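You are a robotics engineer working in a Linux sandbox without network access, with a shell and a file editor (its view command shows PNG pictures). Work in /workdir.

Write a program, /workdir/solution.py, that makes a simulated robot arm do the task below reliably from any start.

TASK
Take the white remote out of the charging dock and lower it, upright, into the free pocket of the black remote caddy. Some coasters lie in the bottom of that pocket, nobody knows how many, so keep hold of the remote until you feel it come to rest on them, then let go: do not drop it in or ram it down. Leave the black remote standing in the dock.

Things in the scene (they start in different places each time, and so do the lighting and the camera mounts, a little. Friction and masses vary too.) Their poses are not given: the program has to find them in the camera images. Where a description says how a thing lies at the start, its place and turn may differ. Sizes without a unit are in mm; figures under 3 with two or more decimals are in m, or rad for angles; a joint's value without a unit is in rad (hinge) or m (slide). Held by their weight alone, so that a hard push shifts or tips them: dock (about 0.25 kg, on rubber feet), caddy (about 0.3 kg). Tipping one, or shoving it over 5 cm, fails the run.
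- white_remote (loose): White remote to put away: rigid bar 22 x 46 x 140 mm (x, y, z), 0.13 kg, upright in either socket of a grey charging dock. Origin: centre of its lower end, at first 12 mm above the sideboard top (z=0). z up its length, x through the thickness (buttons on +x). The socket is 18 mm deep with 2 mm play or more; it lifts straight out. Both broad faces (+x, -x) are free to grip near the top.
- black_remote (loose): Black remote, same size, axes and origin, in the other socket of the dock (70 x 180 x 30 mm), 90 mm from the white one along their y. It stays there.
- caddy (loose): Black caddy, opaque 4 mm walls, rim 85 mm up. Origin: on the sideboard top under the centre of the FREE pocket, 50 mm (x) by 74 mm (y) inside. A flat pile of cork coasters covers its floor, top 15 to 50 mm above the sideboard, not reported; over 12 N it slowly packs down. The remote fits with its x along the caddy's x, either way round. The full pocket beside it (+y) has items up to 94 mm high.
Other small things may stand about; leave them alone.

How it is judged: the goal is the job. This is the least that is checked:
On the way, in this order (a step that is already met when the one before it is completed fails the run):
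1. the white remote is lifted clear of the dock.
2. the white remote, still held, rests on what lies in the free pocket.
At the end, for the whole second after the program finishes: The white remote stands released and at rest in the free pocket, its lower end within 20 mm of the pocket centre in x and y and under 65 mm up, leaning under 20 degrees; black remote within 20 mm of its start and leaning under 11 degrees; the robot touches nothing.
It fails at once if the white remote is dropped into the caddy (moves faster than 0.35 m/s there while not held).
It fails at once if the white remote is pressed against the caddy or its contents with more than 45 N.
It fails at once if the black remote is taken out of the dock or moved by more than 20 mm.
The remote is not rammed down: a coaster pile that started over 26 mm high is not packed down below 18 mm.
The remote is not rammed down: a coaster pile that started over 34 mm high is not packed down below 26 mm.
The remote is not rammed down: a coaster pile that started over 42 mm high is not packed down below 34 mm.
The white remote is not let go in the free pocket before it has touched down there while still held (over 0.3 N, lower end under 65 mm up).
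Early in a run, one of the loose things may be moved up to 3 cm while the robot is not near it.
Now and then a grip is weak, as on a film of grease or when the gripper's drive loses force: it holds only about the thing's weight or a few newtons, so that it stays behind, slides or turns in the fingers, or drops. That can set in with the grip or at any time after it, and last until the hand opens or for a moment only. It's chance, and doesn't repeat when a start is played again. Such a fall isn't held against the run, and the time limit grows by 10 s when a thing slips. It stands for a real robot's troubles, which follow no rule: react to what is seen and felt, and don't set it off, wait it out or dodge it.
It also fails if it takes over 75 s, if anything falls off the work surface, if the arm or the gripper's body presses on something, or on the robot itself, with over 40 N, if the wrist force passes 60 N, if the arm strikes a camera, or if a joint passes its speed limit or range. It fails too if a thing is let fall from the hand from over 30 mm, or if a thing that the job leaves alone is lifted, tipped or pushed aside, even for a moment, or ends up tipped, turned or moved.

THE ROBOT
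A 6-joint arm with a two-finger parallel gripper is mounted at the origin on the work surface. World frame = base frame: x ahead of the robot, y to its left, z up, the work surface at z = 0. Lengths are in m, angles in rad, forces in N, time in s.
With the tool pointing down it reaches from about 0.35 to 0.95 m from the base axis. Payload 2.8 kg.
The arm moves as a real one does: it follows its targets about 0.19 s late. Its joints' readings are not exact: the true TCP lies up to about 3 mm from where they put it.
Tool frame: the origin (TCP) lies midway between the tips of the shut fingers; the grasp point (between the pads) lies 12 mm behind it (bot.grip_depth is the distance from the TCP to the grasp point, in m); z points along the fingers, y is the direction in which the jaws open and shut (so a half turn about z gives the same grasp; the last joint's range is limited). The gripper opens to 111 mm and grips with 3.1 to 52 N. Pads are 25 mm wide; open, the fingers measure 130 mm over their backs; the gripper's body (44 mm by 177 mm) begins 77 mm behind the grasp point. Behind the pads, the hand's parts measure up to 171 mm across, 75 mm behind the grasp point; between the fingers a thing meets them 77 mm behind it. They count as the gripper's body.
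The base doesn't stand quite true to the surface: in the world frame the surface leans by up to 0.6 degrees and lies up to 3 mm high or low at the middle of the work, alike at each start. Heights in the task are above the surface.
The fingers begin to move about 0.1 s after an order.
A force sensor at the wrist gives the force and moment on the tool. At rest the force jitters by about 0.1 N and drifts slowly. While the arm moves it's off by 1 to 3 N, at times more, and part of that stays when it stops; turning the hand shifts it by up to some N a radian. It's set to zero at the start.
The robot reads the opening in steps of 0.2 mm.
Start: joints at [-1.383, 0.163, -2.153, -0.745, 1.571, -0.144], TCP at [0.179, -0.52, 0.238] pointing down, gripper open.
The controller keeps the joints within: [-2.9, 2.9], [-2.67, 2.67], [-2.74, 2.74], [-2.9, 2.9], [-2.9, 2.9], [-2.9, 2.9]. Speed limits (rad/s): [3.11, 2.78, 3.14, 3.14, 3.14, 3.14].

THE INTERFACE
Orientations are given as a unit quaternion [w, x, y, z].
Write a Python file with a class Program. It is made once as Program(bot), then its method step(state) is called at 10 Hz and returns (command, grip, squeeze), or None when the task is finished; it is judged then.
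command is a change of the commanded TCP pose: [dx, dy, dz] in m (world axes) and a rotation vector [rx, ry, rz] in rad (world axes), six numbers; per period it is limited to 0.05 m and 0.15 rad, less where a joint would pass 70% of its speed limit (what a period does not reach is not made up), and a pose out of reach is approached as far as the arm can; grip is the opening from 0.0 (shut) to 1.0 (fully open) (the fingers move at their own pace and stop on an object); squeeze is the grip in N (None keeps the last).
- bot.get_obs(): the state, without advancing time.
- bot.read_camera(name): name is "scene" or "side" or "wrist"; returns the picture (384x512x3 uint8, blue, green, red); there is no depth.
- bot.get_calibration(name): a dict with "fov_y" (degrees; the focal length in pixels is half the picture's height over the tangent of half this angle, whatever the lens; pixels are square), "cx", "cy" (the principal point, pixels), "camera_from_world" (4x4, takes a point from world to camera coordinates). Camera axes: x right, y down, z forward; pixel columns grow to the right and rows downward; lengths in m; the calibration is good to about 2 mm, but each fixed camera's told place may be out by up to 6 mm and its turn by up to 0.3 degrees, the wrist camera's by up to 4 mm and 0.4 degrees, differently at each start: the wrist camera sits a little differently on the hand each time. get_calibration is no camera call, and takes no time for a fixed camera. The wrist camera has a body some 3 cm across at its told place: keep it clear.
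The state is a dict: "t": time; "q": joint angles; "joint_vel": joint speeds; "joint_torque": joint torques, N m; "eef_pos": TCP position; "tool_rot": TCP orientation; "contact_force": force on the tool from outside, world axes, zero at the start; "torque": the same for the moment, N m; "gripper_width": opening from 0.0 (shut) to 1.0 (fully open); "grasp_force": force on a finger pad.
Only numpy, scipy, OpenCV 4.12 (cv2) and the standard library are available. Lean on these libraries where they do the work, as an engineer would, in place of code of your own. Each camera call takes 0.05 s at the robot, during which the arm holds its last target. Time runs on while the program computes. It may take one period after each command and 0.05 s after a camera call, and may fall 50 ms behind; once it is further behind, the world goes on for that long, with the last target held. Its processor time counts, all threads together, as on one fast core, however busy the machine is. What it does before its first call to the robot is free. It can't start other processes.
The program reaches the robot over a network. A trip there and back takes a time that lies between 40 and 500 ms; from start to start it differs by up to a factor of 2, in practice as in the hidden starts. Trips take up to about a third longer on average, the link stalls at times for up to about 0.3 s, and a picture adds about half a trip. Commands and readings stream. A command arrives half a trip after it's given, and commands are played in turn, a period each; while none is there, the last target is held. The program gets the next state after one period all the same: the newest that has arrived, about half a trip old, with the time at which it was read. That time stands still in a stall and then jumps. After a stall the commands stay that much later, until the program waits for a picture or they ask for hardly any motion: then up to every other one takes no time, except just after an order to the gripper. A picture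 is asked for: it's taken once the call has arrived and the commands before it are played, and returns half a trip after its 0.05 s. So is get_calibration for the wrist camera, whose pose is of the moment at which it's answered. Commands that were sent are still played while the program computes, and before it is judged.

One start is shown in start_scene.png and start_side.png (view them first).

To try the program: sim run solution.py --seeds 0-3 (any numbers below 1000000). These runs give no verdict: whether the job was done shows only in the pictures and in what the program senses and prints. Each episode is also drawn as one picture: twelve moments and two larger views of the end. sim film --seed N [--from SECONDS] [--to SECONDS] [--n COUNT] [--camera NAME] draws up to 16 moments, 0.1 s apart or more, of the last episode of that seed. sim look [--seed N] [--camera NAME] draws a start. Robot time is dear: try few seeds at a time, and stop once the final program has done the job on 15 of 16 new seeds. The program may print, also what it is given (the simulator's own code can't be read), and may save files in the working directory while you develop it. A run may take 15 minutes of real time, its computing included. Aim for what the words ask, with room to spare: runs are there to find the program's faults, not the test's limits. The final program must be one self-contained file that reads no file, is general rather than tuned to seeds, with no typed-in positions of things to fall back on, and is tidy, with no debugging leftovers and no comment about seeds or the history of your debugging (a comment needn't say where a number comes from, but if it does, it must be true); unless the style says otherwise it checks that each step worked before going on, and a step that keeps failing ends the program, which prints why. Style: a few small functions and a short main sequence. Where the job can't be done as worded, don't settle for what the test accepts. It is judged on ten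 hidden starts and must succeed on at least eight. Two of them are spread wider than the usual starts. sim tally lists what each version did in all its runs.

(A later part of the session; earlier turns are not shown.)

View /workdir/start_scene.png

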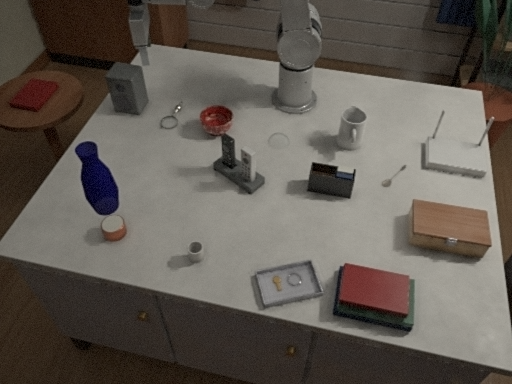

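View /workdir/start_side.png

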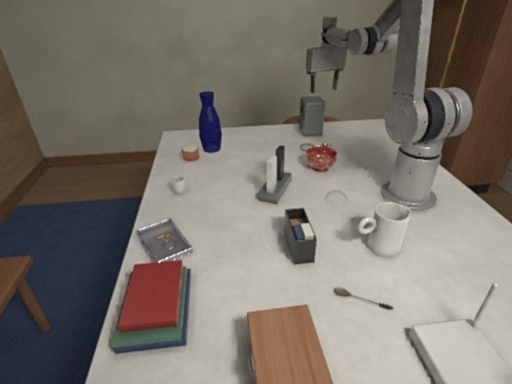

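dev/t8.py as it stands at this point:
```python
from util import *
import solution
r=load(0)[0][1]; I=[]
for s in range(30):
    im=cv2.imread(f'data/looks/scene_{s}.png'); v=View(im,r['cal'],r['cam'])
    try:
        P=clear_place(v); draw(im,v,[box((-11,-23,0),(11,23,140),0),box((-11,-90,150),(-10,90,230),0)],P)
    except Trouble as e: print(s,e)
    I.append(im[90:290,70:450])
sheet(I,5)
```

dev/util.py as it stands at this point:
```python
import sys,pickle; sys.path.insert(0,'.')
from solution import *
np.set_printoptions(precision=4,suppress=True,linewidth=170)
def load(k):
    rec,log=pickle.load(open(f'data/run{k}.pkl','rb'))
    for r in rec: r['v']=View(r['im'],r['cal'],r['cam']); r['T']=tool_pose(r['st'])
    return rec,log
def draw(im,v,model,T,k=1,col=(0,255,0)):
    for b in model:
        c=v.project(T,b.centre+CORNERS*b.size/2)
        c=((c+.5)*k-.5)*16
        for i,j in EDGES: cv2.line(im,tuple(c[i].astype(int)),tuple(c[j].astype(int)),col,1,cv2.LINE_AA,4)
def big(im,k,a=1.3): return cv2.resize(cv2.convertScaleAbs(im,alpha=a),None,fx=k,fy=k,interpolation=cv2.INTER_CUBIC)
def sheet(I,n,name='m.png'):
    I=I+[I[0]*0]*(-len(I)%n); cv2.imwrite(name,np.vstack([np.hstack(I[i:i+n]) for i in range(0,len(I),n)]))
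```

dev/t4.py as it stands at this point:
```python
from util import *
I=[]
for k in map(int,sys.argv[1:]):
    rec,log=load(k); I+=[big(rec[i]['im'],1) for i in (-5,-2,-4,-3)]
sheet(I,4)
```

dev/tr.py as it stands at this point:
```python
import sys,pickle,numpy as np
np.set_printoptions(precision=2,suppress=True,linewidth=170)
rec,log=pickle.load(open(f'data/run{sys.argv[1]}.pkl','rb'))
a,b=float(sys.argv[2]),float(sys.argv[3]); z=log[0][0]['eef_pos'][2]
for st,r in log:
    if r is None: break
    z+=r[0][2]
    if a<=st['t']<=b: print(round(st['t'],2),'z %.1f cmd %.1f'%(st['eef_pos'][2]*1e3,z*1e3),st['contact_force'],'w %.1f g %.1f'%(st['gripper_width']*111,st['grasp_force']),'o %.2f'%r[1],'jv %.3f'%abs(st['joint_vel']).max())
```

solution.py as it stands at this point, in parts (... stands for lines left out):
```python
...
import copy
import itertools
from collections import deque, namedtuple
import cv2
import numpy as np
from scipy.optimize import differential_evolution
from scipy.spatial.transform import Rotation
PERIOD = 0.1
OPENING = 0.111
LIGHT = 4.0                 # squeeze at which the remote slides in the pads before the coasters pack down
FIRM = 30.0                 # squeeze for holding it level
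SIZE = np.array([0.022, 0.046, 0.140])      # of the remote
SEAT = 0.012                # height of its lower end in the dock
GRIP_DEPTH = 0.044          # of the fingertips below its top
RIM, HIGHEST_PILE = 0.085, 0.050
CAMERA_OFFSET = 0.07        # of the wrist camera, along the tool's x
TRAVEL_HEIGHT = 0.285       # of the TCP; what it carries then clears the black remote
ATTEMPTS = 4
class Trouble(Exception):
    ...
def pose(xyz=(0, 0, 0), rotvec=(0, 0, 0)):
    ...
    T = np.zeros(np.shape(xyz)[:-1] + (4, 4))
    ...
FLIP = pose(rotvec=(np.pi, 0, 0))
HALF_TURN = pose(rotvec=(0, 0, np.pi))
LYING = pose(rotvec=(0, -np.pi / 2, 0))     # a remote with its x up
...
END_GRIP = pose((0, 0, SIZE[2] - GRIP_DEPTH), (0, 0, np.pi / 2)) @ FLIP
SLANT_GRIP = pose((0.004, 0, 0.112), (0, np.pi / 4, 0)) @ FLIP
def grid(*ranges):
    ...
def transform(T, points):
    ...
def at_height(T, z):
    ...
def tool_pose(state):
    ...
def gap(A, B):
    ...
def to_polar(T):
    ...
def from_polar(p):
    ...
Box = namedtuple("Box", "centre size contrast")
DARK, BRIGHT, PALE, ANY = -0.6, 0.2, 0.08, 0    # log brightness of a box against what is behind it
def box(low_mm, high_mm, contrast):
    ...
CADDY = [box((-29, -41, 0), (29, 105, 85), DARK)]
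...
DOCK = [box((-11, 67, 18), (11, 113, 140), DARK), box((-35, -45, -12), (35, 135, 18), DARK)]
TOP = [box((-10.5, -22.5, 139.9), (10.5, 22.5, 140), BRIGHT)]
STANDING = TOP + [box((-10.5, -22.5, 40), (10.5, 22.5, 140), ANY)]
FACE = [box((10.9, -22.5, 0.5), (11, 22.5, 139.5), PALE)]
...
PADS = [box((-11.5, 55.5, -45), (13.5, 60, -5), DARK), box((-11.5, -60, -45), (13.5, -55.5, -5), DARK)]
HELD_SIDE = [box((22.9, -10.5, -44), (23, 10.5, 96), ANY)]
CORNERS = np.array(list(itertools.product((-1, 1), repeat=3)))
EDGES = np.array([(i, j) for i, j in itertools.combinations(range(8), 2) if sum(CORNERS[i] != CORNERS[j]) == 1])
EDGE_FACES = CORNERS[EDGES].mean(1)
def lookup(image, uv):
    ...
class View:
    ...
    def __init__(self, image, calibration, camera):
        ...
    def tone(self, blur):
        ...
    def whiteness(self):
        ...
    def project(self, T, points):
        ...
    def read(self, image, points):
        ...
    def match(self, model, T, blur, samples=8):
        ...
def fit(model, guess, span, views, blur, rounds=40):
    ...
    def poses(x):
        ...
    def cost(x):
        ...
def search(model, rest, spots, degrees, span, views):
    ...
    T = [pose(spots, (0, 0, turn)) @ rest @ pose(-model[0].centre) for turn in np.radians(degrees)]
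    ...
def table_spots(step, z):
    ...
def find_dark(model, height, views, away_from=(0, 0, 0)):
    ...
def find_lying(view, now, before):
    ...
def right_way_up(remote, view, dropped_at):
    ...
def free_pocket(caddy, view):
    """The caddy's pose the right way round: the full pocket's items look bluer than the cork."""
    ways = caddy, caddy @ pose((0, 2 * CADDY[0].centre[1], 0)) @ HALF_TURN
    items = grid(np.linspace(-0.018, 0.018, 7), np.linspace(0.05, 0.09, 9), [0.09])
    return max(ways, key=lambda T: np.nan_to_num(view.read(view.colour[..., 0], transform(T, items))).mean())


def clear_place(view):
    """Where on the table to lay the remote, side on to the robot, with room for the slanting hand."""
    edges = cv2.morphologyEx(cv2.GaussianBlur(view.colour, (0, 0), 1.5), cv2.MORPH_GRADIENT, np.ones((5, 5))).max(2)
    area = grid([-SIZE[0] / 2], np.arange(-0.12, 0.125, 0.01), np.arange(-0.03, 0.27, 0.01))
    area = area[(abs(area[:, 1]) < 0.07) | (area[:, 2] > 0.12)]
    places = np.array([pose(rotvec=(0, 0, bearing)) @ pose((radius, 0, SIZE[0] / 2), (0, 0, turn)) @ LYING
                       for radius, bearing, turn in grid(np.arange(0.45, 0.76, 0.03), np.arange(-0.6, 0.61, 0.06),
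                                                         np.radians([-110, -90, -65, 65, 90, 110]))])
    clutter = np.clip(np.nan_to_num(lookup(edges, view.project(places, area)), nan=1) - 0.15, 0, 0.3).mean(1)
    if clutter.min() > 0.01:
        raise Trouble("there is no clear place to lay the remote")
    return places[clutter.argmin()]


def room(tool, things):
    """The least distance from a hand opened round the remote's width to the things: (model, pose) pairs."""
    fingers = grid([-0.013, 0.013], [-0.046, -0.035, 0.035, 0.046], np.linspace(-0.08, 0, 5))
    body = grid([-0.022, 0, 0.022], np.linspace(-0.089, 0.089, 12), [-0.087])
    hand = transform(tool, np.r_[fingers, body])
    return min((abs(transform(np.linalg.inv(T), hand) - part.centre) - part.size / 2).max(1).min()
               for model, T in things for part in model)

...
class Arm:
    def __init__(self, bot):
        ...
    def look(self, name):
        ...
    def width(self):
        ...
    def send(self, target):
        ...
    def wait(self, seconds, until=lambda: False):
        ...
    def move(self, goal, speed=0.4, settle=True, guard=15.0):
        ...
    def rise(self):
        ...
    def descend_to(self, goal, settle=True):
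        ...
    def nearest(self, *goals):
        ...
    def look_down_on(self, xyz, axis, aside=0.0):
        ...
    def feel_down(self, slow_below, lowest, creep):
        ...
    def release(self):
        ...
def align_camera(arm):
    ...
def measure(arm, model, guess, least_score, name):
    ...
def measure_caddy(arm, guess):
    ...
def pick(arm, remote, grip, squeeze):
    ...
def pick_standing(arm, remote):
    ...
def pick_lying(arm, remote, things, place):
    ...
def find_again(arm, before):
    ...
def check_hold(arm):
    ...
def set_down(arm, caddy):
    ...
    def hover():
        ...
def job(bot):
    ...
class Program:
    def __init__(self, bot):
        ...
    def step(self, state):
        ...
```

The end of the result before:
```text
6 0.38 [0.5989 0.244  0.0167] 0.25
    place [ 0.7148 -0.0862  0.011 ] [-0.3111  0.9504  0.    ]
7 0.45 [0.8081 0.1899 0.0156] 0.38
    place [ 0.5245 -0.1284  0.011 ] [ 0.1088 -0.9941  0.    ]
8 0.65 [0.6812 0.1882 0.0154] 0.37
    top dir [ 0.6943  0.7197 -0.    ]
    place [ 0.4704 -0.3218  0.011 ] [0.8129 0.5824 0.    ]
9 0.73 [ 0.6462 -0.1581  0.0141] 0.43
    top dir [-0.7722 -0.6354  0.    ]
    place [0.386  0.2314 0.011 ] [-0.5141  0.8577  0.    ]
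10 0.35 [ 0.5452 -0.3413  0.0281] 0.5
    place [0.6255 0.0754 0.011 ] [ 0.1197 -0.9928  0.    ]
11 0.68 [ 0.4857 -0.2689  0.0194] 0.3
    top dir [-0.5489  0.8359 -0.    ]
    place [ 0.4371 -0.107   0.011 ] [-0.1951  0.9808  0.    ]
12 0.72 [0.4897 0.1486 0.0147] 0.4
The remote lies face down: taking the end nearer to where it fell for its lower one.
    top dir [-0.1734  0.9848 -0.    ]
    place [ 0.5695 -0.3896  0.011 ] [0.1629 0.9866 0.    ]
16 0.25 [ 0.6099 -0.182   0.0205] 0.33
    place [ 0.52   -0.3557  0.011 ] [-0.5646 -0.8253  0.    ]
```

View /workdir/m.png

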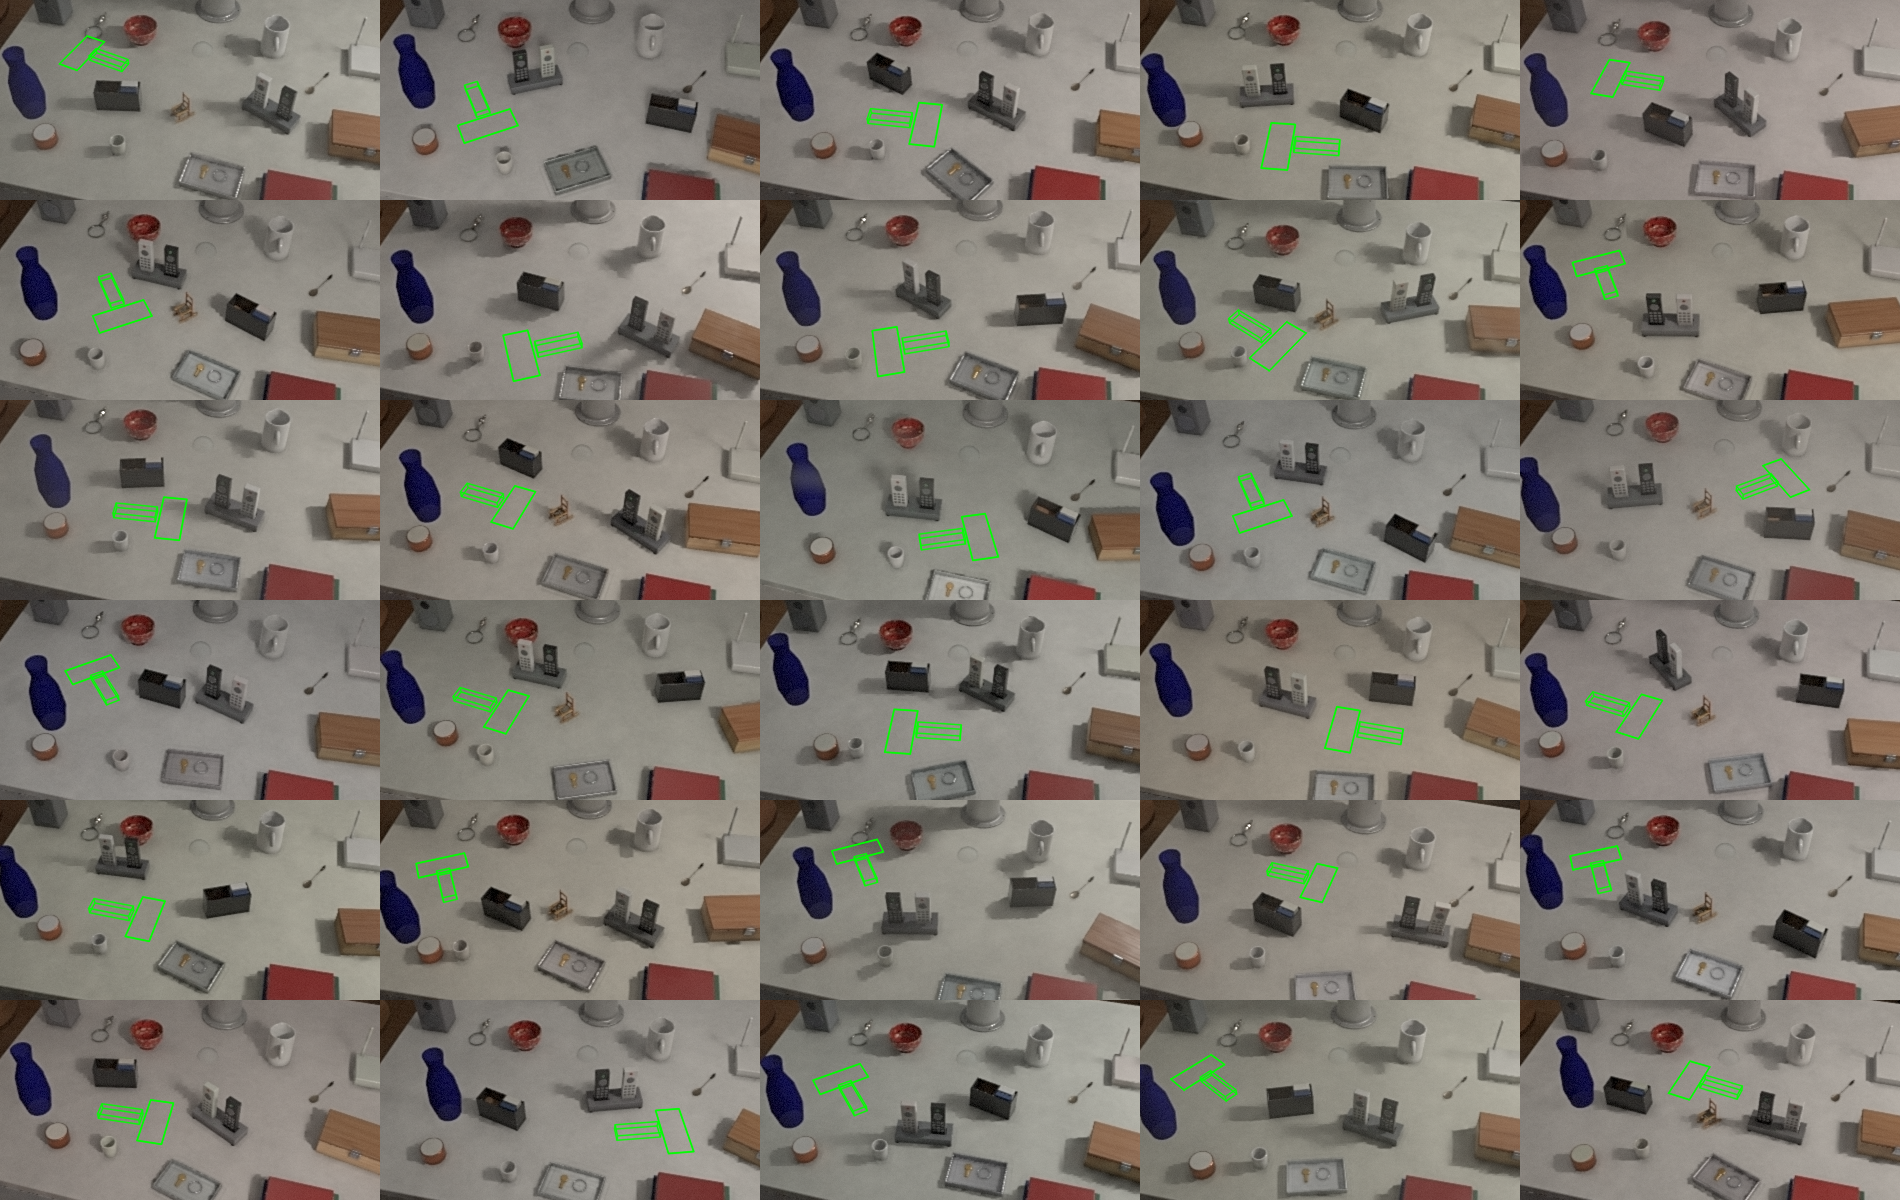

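```bash
cd /workdir; python3 - <<'E'
s=open('solution.py').read()
a=s.index('def clear_place');b=s.index('def room')
s=s[:a]+'''def clear_place(view):
    """Where to lay the remote, side on to the robot, with the most bare table round it and the slanting hand."""
    edges = cv2.morphologyEx(cv2.GaussianBlur(view.colour, (0, 0), 1.5), cv2.MORPH_GRADIENT, np.ones((5, 5))).max(2)
    bare = cv2.distanceTransform((edges < 0.2).astype(np.uint8), cv2.DIST_L2, 3)
    area = grid([-SIZE[0] / 2], np.linspace(-0.09, 0.09, 13), np.linspace(0, 0.27, 19))
    area = area[(abs(area[:, 1]) < 0.05) | (area[:, 2] > 0.14)]
    choices = grid(np.linspace(0.45, 0.75, 11), np.linspace(-0.6, 0.6, 21), np.radians([-110, -90, -70, 70, 90, 110]))
    radius, bearing, turn = choices.T[..., None]
    places = (pose(0 * choices, bearing * (0, 0, 1)) @ pose(radius * (1, 0, 0) + (0, 0, SIZE[0] / 2), turn * (0, 0, 1))
              @ LYING)
    margin = np.nan_to_num(lookup(bare, view.project(places, area))).min(1)
    if margin.max() < 1:
        raise Trouble("there is no clear place to lay the remote")
    return places[margin.argmax()]


'''+s[b:]
open('solution.py','w').write(s)
E
python3 dev/t8.py; cp m.png z.png
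cat > dev/inj.py <<'E'

# ---- injected faults (development only)
ARM=[]
_init=Arm.__init__
def init(self,bot): _init(self,bot); ARM[:]=[self]
Arm.__init__=init
def inject(s,st,r):
    if r is None or not ARM: return r
    arm=ARM[0]
    if not hasattr(s,'n'): s.n=0; s.fire=None
    if arm.held is not None and s.fire is None:
        s.n+=1
        if TRIGGER(s.n,arm): s.fire=0; print('INJECT drop at',st['t'],st['eef_pos'])
    if s.fire is not None and s.fire<3:
        s.fire+=1; return r[0],0.03/OPENING,r[2]
    return r
Program.inject=inject
E
(cat solution.py dev/rec.py dev/inj.py; echo "TRIGGER=lambda n,arm: n==24+int(arm.held[2,3]*1e6)%10") > dev/drop.py; sim run dev/drop.py --seeds 22-25
```

View /workdir/z.png

```text
seed 22: ran (54.0 s, 4.0 s of it while the program computed)
  peaks (forces smoothed over 0.04 s; joint_speed as a share of its limit): {'wrist_N': 2.12, 'joint_speed': 0.49}
  printed:
      fit PADS [ 0.1771 -0.5186  0.2379] [-0.0016  0.0015  0.     -0.     -0.      0.    ] 0.24
      fit TOP [ 0.628 -0.08   0.012] [ 0.0003  0.0077  0.      0.      0.     -0.0266] 0.73
      fit TOP [ 0.6283 -0.0801  0.0149] [-0.0002  0.0002  0.0029  0.      0.     -0.0038] 0.7
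    INJECT drop at 12.5833 [ 0.6235 -0.0343  0.286 ]
    Attempt 1 failed at 13.5 s: the remote slipped out of the fingers.
      fit FACE [0.5065 0.316  0.0103] [ 0.0065 -0.0012  0.0013 -0.0048 -0.     -0.    ] 0.51
      fit STANDING [0.5477 0.1798 0.0197] [ 0.0063 -0.0349 -0.0083  0.3398 -0.049  -0.1787] 0.35
      fit STANDING [0.5476 0.1806 0.0142] [ 0.0001 -0.0026 -0.005   0.0499 -0.0024  0.0798] 0.26
    Attempt 2 failed at 25.8 s: the remote is neither standing nor lying flat near where it was lost.
      fit FACE [0.5068 0.3161 0.0065] [ 0.0031 -0.      0.0015  0.0024 -0.      0.    ] 0.51
      fit STANDING [0.552  0.1808 0.0007] [ 0.002  -0.035  -0.0273  0.3983 -0.0596 -0.041 ] 0.37
      fit STANDING [0.5499 0.1868 0.0028] [ 0.0012 -0.0049  0.0043  0.0497  0.0097  0.0278] 0.31
    Attempt 3 failed at 38.4 s: the remote is neither standing nor lying flat near where it was lost.
      fit FACE [0.5069 0.3159 0.0102] [ 0.0065 -0.001   0.0013 -0.0018  0.      0.    ] 0.51
      fit STANDING [0.5504 0.1803 0.0003] [ 0.0037 -0.0348 -0.0277  0.371  -0.0921  0.0318] 0.37
      fit STANDING [0.5507 0.1868 0.0028] [-0.0015 -0.0049  0.0048  0.0496  0.031  -0.0421] 0.31
    Attempt 4 failed at 51.5 s: the remote is neither standing nor lying flat near where it was lost.
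    Giving up: 4 attempts have failed.
    saved run 19
seed 23: ran (41.49 s, 3.91 s of it while the program computed)
  peaks (forces smoothed over 0.04 s; joint_speed as a share of its limit): {'wrist_N': 2.67, 'joint_speed': 0.51}
  printed:
      fit PADS [ 0.1776 -0.5148  0.2378] [-0.005  -0.0002  0.     -0.      0.     -0.    ] 0.17
      fit TOP [0.5444 0.3376 0.012 ] [-0.0015  0.0016  0.      0.      0.      0.0137] 0.68
      fit TOP [0.5444 0.3375 0.0162] [ 0.      0.0002  0.0042  0.      0.     -0.0108] 0.65
    INJECT drop at 12.1583 [0.5824 0.2668 0.2852]
    Attempt 1 failed at 13.1 s: the remote slipped out of the fingers.
      fit STANDING [0.6006 0.1163 0.045 ] [ 0.035  -0.0119  0.017   0.4     0.1179  0.3058] 0.22
      fit STANDING [0.5962 0.115  0.0395] [ 0.0048 -0.0018 -0.005   0.0208 -0.0401  0.0159] 0.17
    Attempt 2 failed at 21.3 s: the remote is neither standing nor lying flat near where it was lost.
      fit STANDING [0.6003 0.1125 0.056 ] [ 0.0349 -0.008   0.028   0.3973  0.0989  0.1753] 0.23
      fit STANDING [0.5968 0.1118 0.0531] [ 0.0037 -0.0007 -0.0026  0.0102 -0.0247 -0.0167] 0.17
    Attempt 3 failed at 30.2 s: the remote is neither standing nor lying flat near where it was lost.
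      fit STANDING [0.6027 0.1376 0.    ] [ 0.0349 -0.0332 -0.028   0.3862  0.5995 -0.2178] 0.24
      fit STANDING [ 0.5995  0.1408 -0.0033] [ 0.005  -0.0025  0.0004 -0.0132 -0.0397 -0.0786] 0.18
    Attempt 4 failed at 39.1 s: the remote is neither standing nor lying flat near where it was lost.
    Giving up: 4 attempts have failed.
    saved run 17
seed 24: ran (58.9 s, 1.26 s of it while the program computed)
  peaks (forces smoothed over 0.04 s; joint_speed as a share of its limit): {'wrist_N': 3.36, 'joint_speed': 0.7}
  printed:
      fit PADS [ 0.1816 -0.5223  0.2378] [ 0.0034 -0.0015 -0.     -0.      0.     -0.    ] 0.24
      fit TOP [ 0.5978 -0.237   0.012 ] [-0.0044 -0.0018  0.      0.      0.     -0.0228] 0.73
      fit TOP [ 0.5976 -0.2376  0.0131] [-0.0001 -0.0006  0.0011  0.      0.      0.0045] 0.69
    INJECT drop at 12.3417 [ 0.6015 -0.2271  0.2843]
    Attempt 1 failed at 13.3 s: the remote slipped out of the fingers.
      fit FACE [ 0.6318 -0.1372  0.0137] [ 0.0056  0.0009 -0.0011 -0.0011  0.      0.    ] 0.73
    The remote lies face down: taking the end nearer to where it fell for its lower one.
      fit CADDY [0.6141 0.291  0.    ] [0.0021 0.0363 0.     0.     0.     0.0224] 0.46
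      fit CADDY [ 0.614   0.2901 -0.0121] [-0.0002  0.0009 -0.0121  0.      0.     -0.025 ] 0.45
    Attempt 2 failed at 44.0 s: felt nothing for the remote to rest on.
    Attempt 3 failed at 52.8 s: the arm did not reach its goal.
    Attempt 4 failed at 57.1 s: the arm did not reach its goal.
    Giving up: 4 attempts have failed.
    saved run 20
seed 25: ran (39.83 s, 3.1 s of it while the program computed)
  peaks (forces smoothed over 0.04 s; joint_speed as a share of its limit): {'wrist_N': 6.8, 'joint_speed': 0.41}
  printed:
      fit PADS [ 0.18   -0.5177  0.2378] [-0.0015 -0.0015  0.      0.     -0.     -0.    ] 0.26
      fit TOP [0.5534 0.0582 0.012 ] [-0.0001 -0.0027  0.      0.      0.     -0.0221] 0.72
      fit TOP [0.5535 0.058  0.0157] [ 0.0002 -0.0002  0.0037  0.      0.     -0.0112] 0.69
    INJECT drop at 12.0667 [0.5525 0.0572 0.2835]
    Attempt 1 failed at 13.1 s: the remote slipped out of the fingers.
      fit STANDING [ 0.5537 -0.0241  0.0002] [ 0.0247 -0.0161 -0.0278 -0.1821 -0.576  -0.0085] 0.27
      fit STANDING [ 0.5552 -0.0237 -0.0032] [-0.0014  0.002  -0.0029  0.0152 -0.0047 -0.0592] 0.19
    Attempt 2 failed at 20.9 s: the remote is neither standing nor lying flat near where it was lost.
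      fit STANDING [0.5373 0.0385 0.0217] [-0.035   0.0091 -0.0063 -0.3803 -0.0863  0.1492] 0.3
      fit STANDING [0.5329 0.0411 0.0221] [-0.005  -0.0013  0.0002 -0.0107  0.041  -0.0001] 0.23
    Attempt 3 failed at 29.1 s: the remote is neither standing nor lying flat near where it was lost.
      fit STANDING [ 0.5533 -0.0242  0.0004] [ 0.0245 -0.0164 -0.0276 -0.1875 -0.5722  0.0017] 0.27
      fit STANDING [ 0.5564 -0.027   0.0023] [ 0.0046  0.0005 -0.0005  0.0113 -0.0193 -0.0003] 0.19
    Attempt 4 failed at 37.4 s: the remote is neither standing nor lying flat near where it was lost.
    Giving up: 4 attempts have failed.
    saved run 18
seed 22 drawn, picture: /workdir/pics/film_25_22.png
seed 23 drawn, picture: /workdir/pics/film_25_23.png
seed 24 drawn, picture: /workdir/pics/film_25_24.png
seed 25 drawn, picture: /workdir/pics/film_25_25.png
4 run
```

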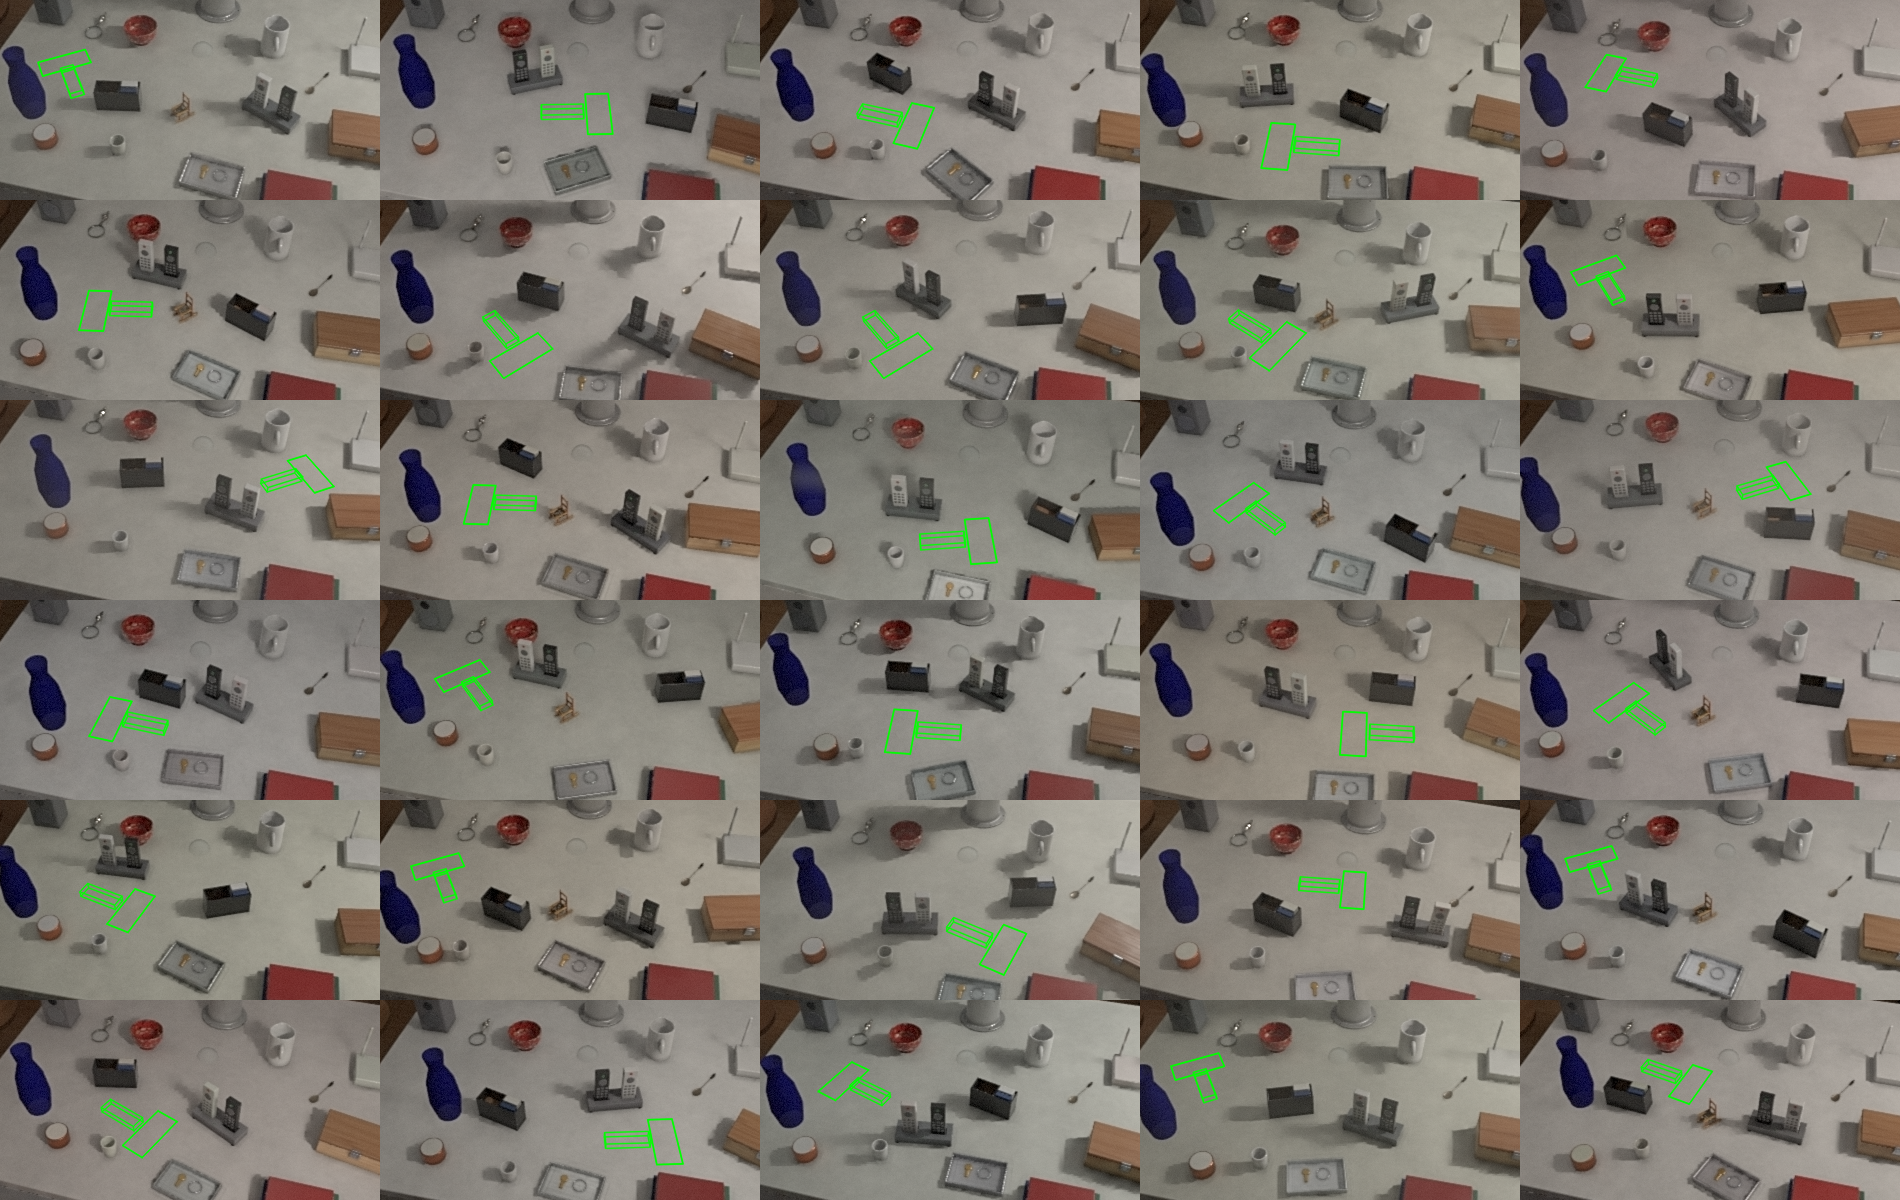

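```bash
cd /workdir; cat > dev/t4.py <<'E'
from util import *
I=[]
for k in map(int,sys.argv[1:]):
    rec,log=load(k); i=[j for j,r in enumerate(rec) if r['name']=='scene'][1]; I+=[big(rec[j]['im'],1) for j in (i-1,i+2,i,i+1)]
sheet(I,4)
E
python3 dev/t4.py 19 17 20 18; python3 dev/tr.py 20 30 46 | awk 'NR%3==0'
```

View /workdir/m.png

View /workdir/pics/film_25_24.png

```text
30.22 z 43.4 cmd 96.0 [ 0.51 -1.3   0.19] w 46.0 g 29.9 o 0.00 jv 0.251
30.54 z 77.6 cmd 136.8 [ 0.43  0.1  -0.77] w 46.0 g 13.3 o 0.00 jv 0.198
30.83 z 94.8 cmd 218.5 [ 0.07  0.36 -1.15] w 46.0 g 13.3 o 0.00 jv 0.099
31.13 z 122.7 cmd 279.7 [ 0.75 -0.02 -2.92] w 46.0 g 13.3 o 0.00 jv 0.456
31.44 z 203.4 cmd 285.0 [-0.77  0.04 -2.91] w 46.0 g 13.3 o 0.00 jv 0.648
31.75 z 271.3 cmd 285.0 [ 0.07  0.09 -1.33] w 46.0 g 13.3 o 0.00 jv 0.306
32.05 z 282.9 cmd 285.0 [-0.33  0.68 -1.67] w 46.0 g 13.3 o 0.00 jv 0.244
32.35 z 287.7 cmd 285.0 [-0.89  0.01  0.14] w 46.0 g 13.3 o 0.00 jv 0.568
32.65 z 286.4 cmd 285.0 [-0.86  1.91 -0.44] w 46.0 g 13.3 o 0.00 jv 0.809
32.95 z 286.5 cmd 285.0 [-0.32  0.66  1.44] w 46.0 g 13.3 o 0.00 jv 0.943
33.24 z 286.6 cmd 285.0 [-0.19  0.28 -1.87] w 46.0 g 13.3 o 0.00 jv 0.973
33.55 z 286.6 cmd 285.0 [ 1.31  0.03 -0.99] w 46.0 g 13.3 o 0.00 jv 0.901
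33.82 z 286.7 cmd 285.0 [ 0.93  1.35 -1.46] w 46.0 g 13.3 o 0.00 jv 0.742
34.12 z 286.8 cmd 251.4 [ 0.6   0.68 -0.35] w 46.0 g 13.3 o 0.00 jv 0.468
34.45 z 286.0 cmd 174.9 [ 0.12 -0.33 -0.53] w 46.0 g 13.3 o 0.00 jv 0.085
34.68 z 274.2 cmd 92.4 [-1.29  0.78 -0.26] w 46.0 g 13.3 o 0.00 jv 0.400
34.98 z 209.0 cmd 40.4 [0.33 0.13 0.44] w 46.0 g 13.3 o 0.00 jv 0.732
35.31 z 118.6 cmd 36.2 [ 1.59 -0.59 -0.23] w 46.0 g 13.3 o 0.00 jv 0.673
35.62 z 52.4 cmd 36.2 [ 0.05 -0.2  -1.04] w 46.0 g 13.3 o 0.00 jv 0.299
35.95 z 39.2 cmd 36.2 [-0.07  0.07 -0.92] w 46.0 g 13.3 o 0.00 jv 0.014
36.25 z 37.3 cmd 36.2 [ 0.67  0.3  -0.92] w 46.0 g 13.3 o 0.00 jv 0.007
36.54 z 36.8 cmd 33.2 [-0.09  0.25 -1.11] w 46.0 g 13.3 o 0.00 jv 0.003
36.82 z 36.6 cmd 24.2 [ 0.29  0.24 -0.97] w 46.0 g 13.3 o 0.00 jv 0.003
37.14 z 34.9 cmd 18.2 [ 0.82 -0.78 -0.12] w 46.0 g 13.3 o 0.00 jv 0.062
37.45 z 24.3 cmd 18.2 [ 0.07 -0.28 -1.24] w 46.0 g 13.3 o 0.00 jv 0.073
37.72 z 18.7 cmd 17.4 [-0.06  0.6  -1.01] w 46.0 g 13.3 o 0.00 jv 0.022
38.0 z 18.8 cmd 16.5 [-0.23  0.13 -0.89] w 46.0 g 13.3 o 0.00 jv 0.002
38.35 z 18.5 cmd 15.6 [-0.06  0.3  -0.7 ] w 46.0 g 13.3 o 0.00 jv 0.018
38.66 z 17.1 cmd 14.7 [ 0.02  0.3  -1.07] w 46.0 g 13.3 o 0.00 jv 0.007
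38.95 z 16.3 cmd 13.8 [-0.02  0.68 -0.72] w 46.0 g 13.3 o 0.00 jv 0.008
39.25 z 15.4 cmd 12.9 [-0.14  0.61 -0.54] w 46.0 g 13.3 o 0.00 jv 0.008
39.55 z 14.5 cmd 12.0 [-0.03  0.34 -0.73] w 46.0 g 13.3 o 0.00 jv 0.008
39.86 z 13.5 cmd 11.1 [-0.18  0.07 -0.15] w 46.0 g 13.3 o 0.00 jv 0.010
40.13 z 12.8 cmd 10.2 [ 0.12  0.28 -0.48] w 46.0 g 13.3 o 0.00 jv 0.006
40.46 z 11.8 cmd 9.3 [-0.54  0.29 -0.51] w 46.0 g 13.3 o 0.00 jv 0.005
40.73 z 11.0 cmd 8.4 [-0.28  0.2  -0.99] w 46.0 g 13.3 o 0.00 jv 0.006
41.01 z 10.1 cmd 7.5 [-0.19  0.47 -0.83] w 46.0 g 13.3 o 0.00 jv 0.009
41.35 z 9.1 cmd 6.6 [ 0.18 -0.06 -0.79] w 46.0 g 13.3 o 0.00 jv 0.008
41.61 z 8.3 cmd 5.7 [ 0.48 -0.11 -0.78] w 46.0 g 13.3 o 0.00 jv 0.008
41.96 z 7.3 cmd 4.8 [ 0.03  0.25 -0.79] w 46.0 g 13.3 o 0.00 jv 0.009
42.25 z 6.4 cmd 3.9 [ 0.06  0.48 -0.71] w 46.0 g 13.3 o 0.00 jv 0.007
42.55 z 5.5 cmd 3.0 [ 0.09  0.28 -0.87] w 46.0 g 13.3 o 0.00 jv 0.007
42.84 z 4.6 cmd 2.1 [ 0.25  0.16 -0.59] w 46.0 g 13.3 o 0.00 jv 0.008
43.14 z 3.7 cmd 1.2 [ 0.06  0.07 -0.68] w 46.0 g 13.3 o 0.00 jv 0.009
43.42 z 2.8 cmd 1.2 [ 0.13 -0.12 -1.11] w 46.0 g 13.3 o 0.00 jv 0.007
43.75 z 1.9 cmd 1.2 [ 0.01  0.18 -1.07] w 46.0 g 13.3 o 0.00 jv 0.006
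44.02 z 1.8 cmd 4.8 [ 0.31  0.04 -1.19] w 46.0 g 13.3 o 0.00 jv 0.002
44.31 z 1.8 cmd 51.0 [ 0.01  0.04 -1.11] w 46.0 g 13.3 o 0.00 jv 0.002
44.64 z 2.1 cmd 128.9 [-0.23  0.78 -2.47] w 46.0 g 13.3 o 0.00 jv 0.031
44.91 z 34.3 cmd 211.4 [-0.34 -0.72 -0.89] w 46.0 g 13.3 o 0.00 jv 0.466
45.25 z 113.2 cmd 271.2 [-1.51 -0.46 -0.49] w 46.0 g 13.3 o 0.00 jv 0.717
45.55 z 196.5 cmd 285.0 [ 0.42  0.12 -1.78] w 46.0 g 13.3 o 0.00 jv 0.721
45.83 z 259.1 cmd 285.0 [ 0.97  0.13 -0.75] w 46.0 g 13.3 o 0.00 jv 0.451
```

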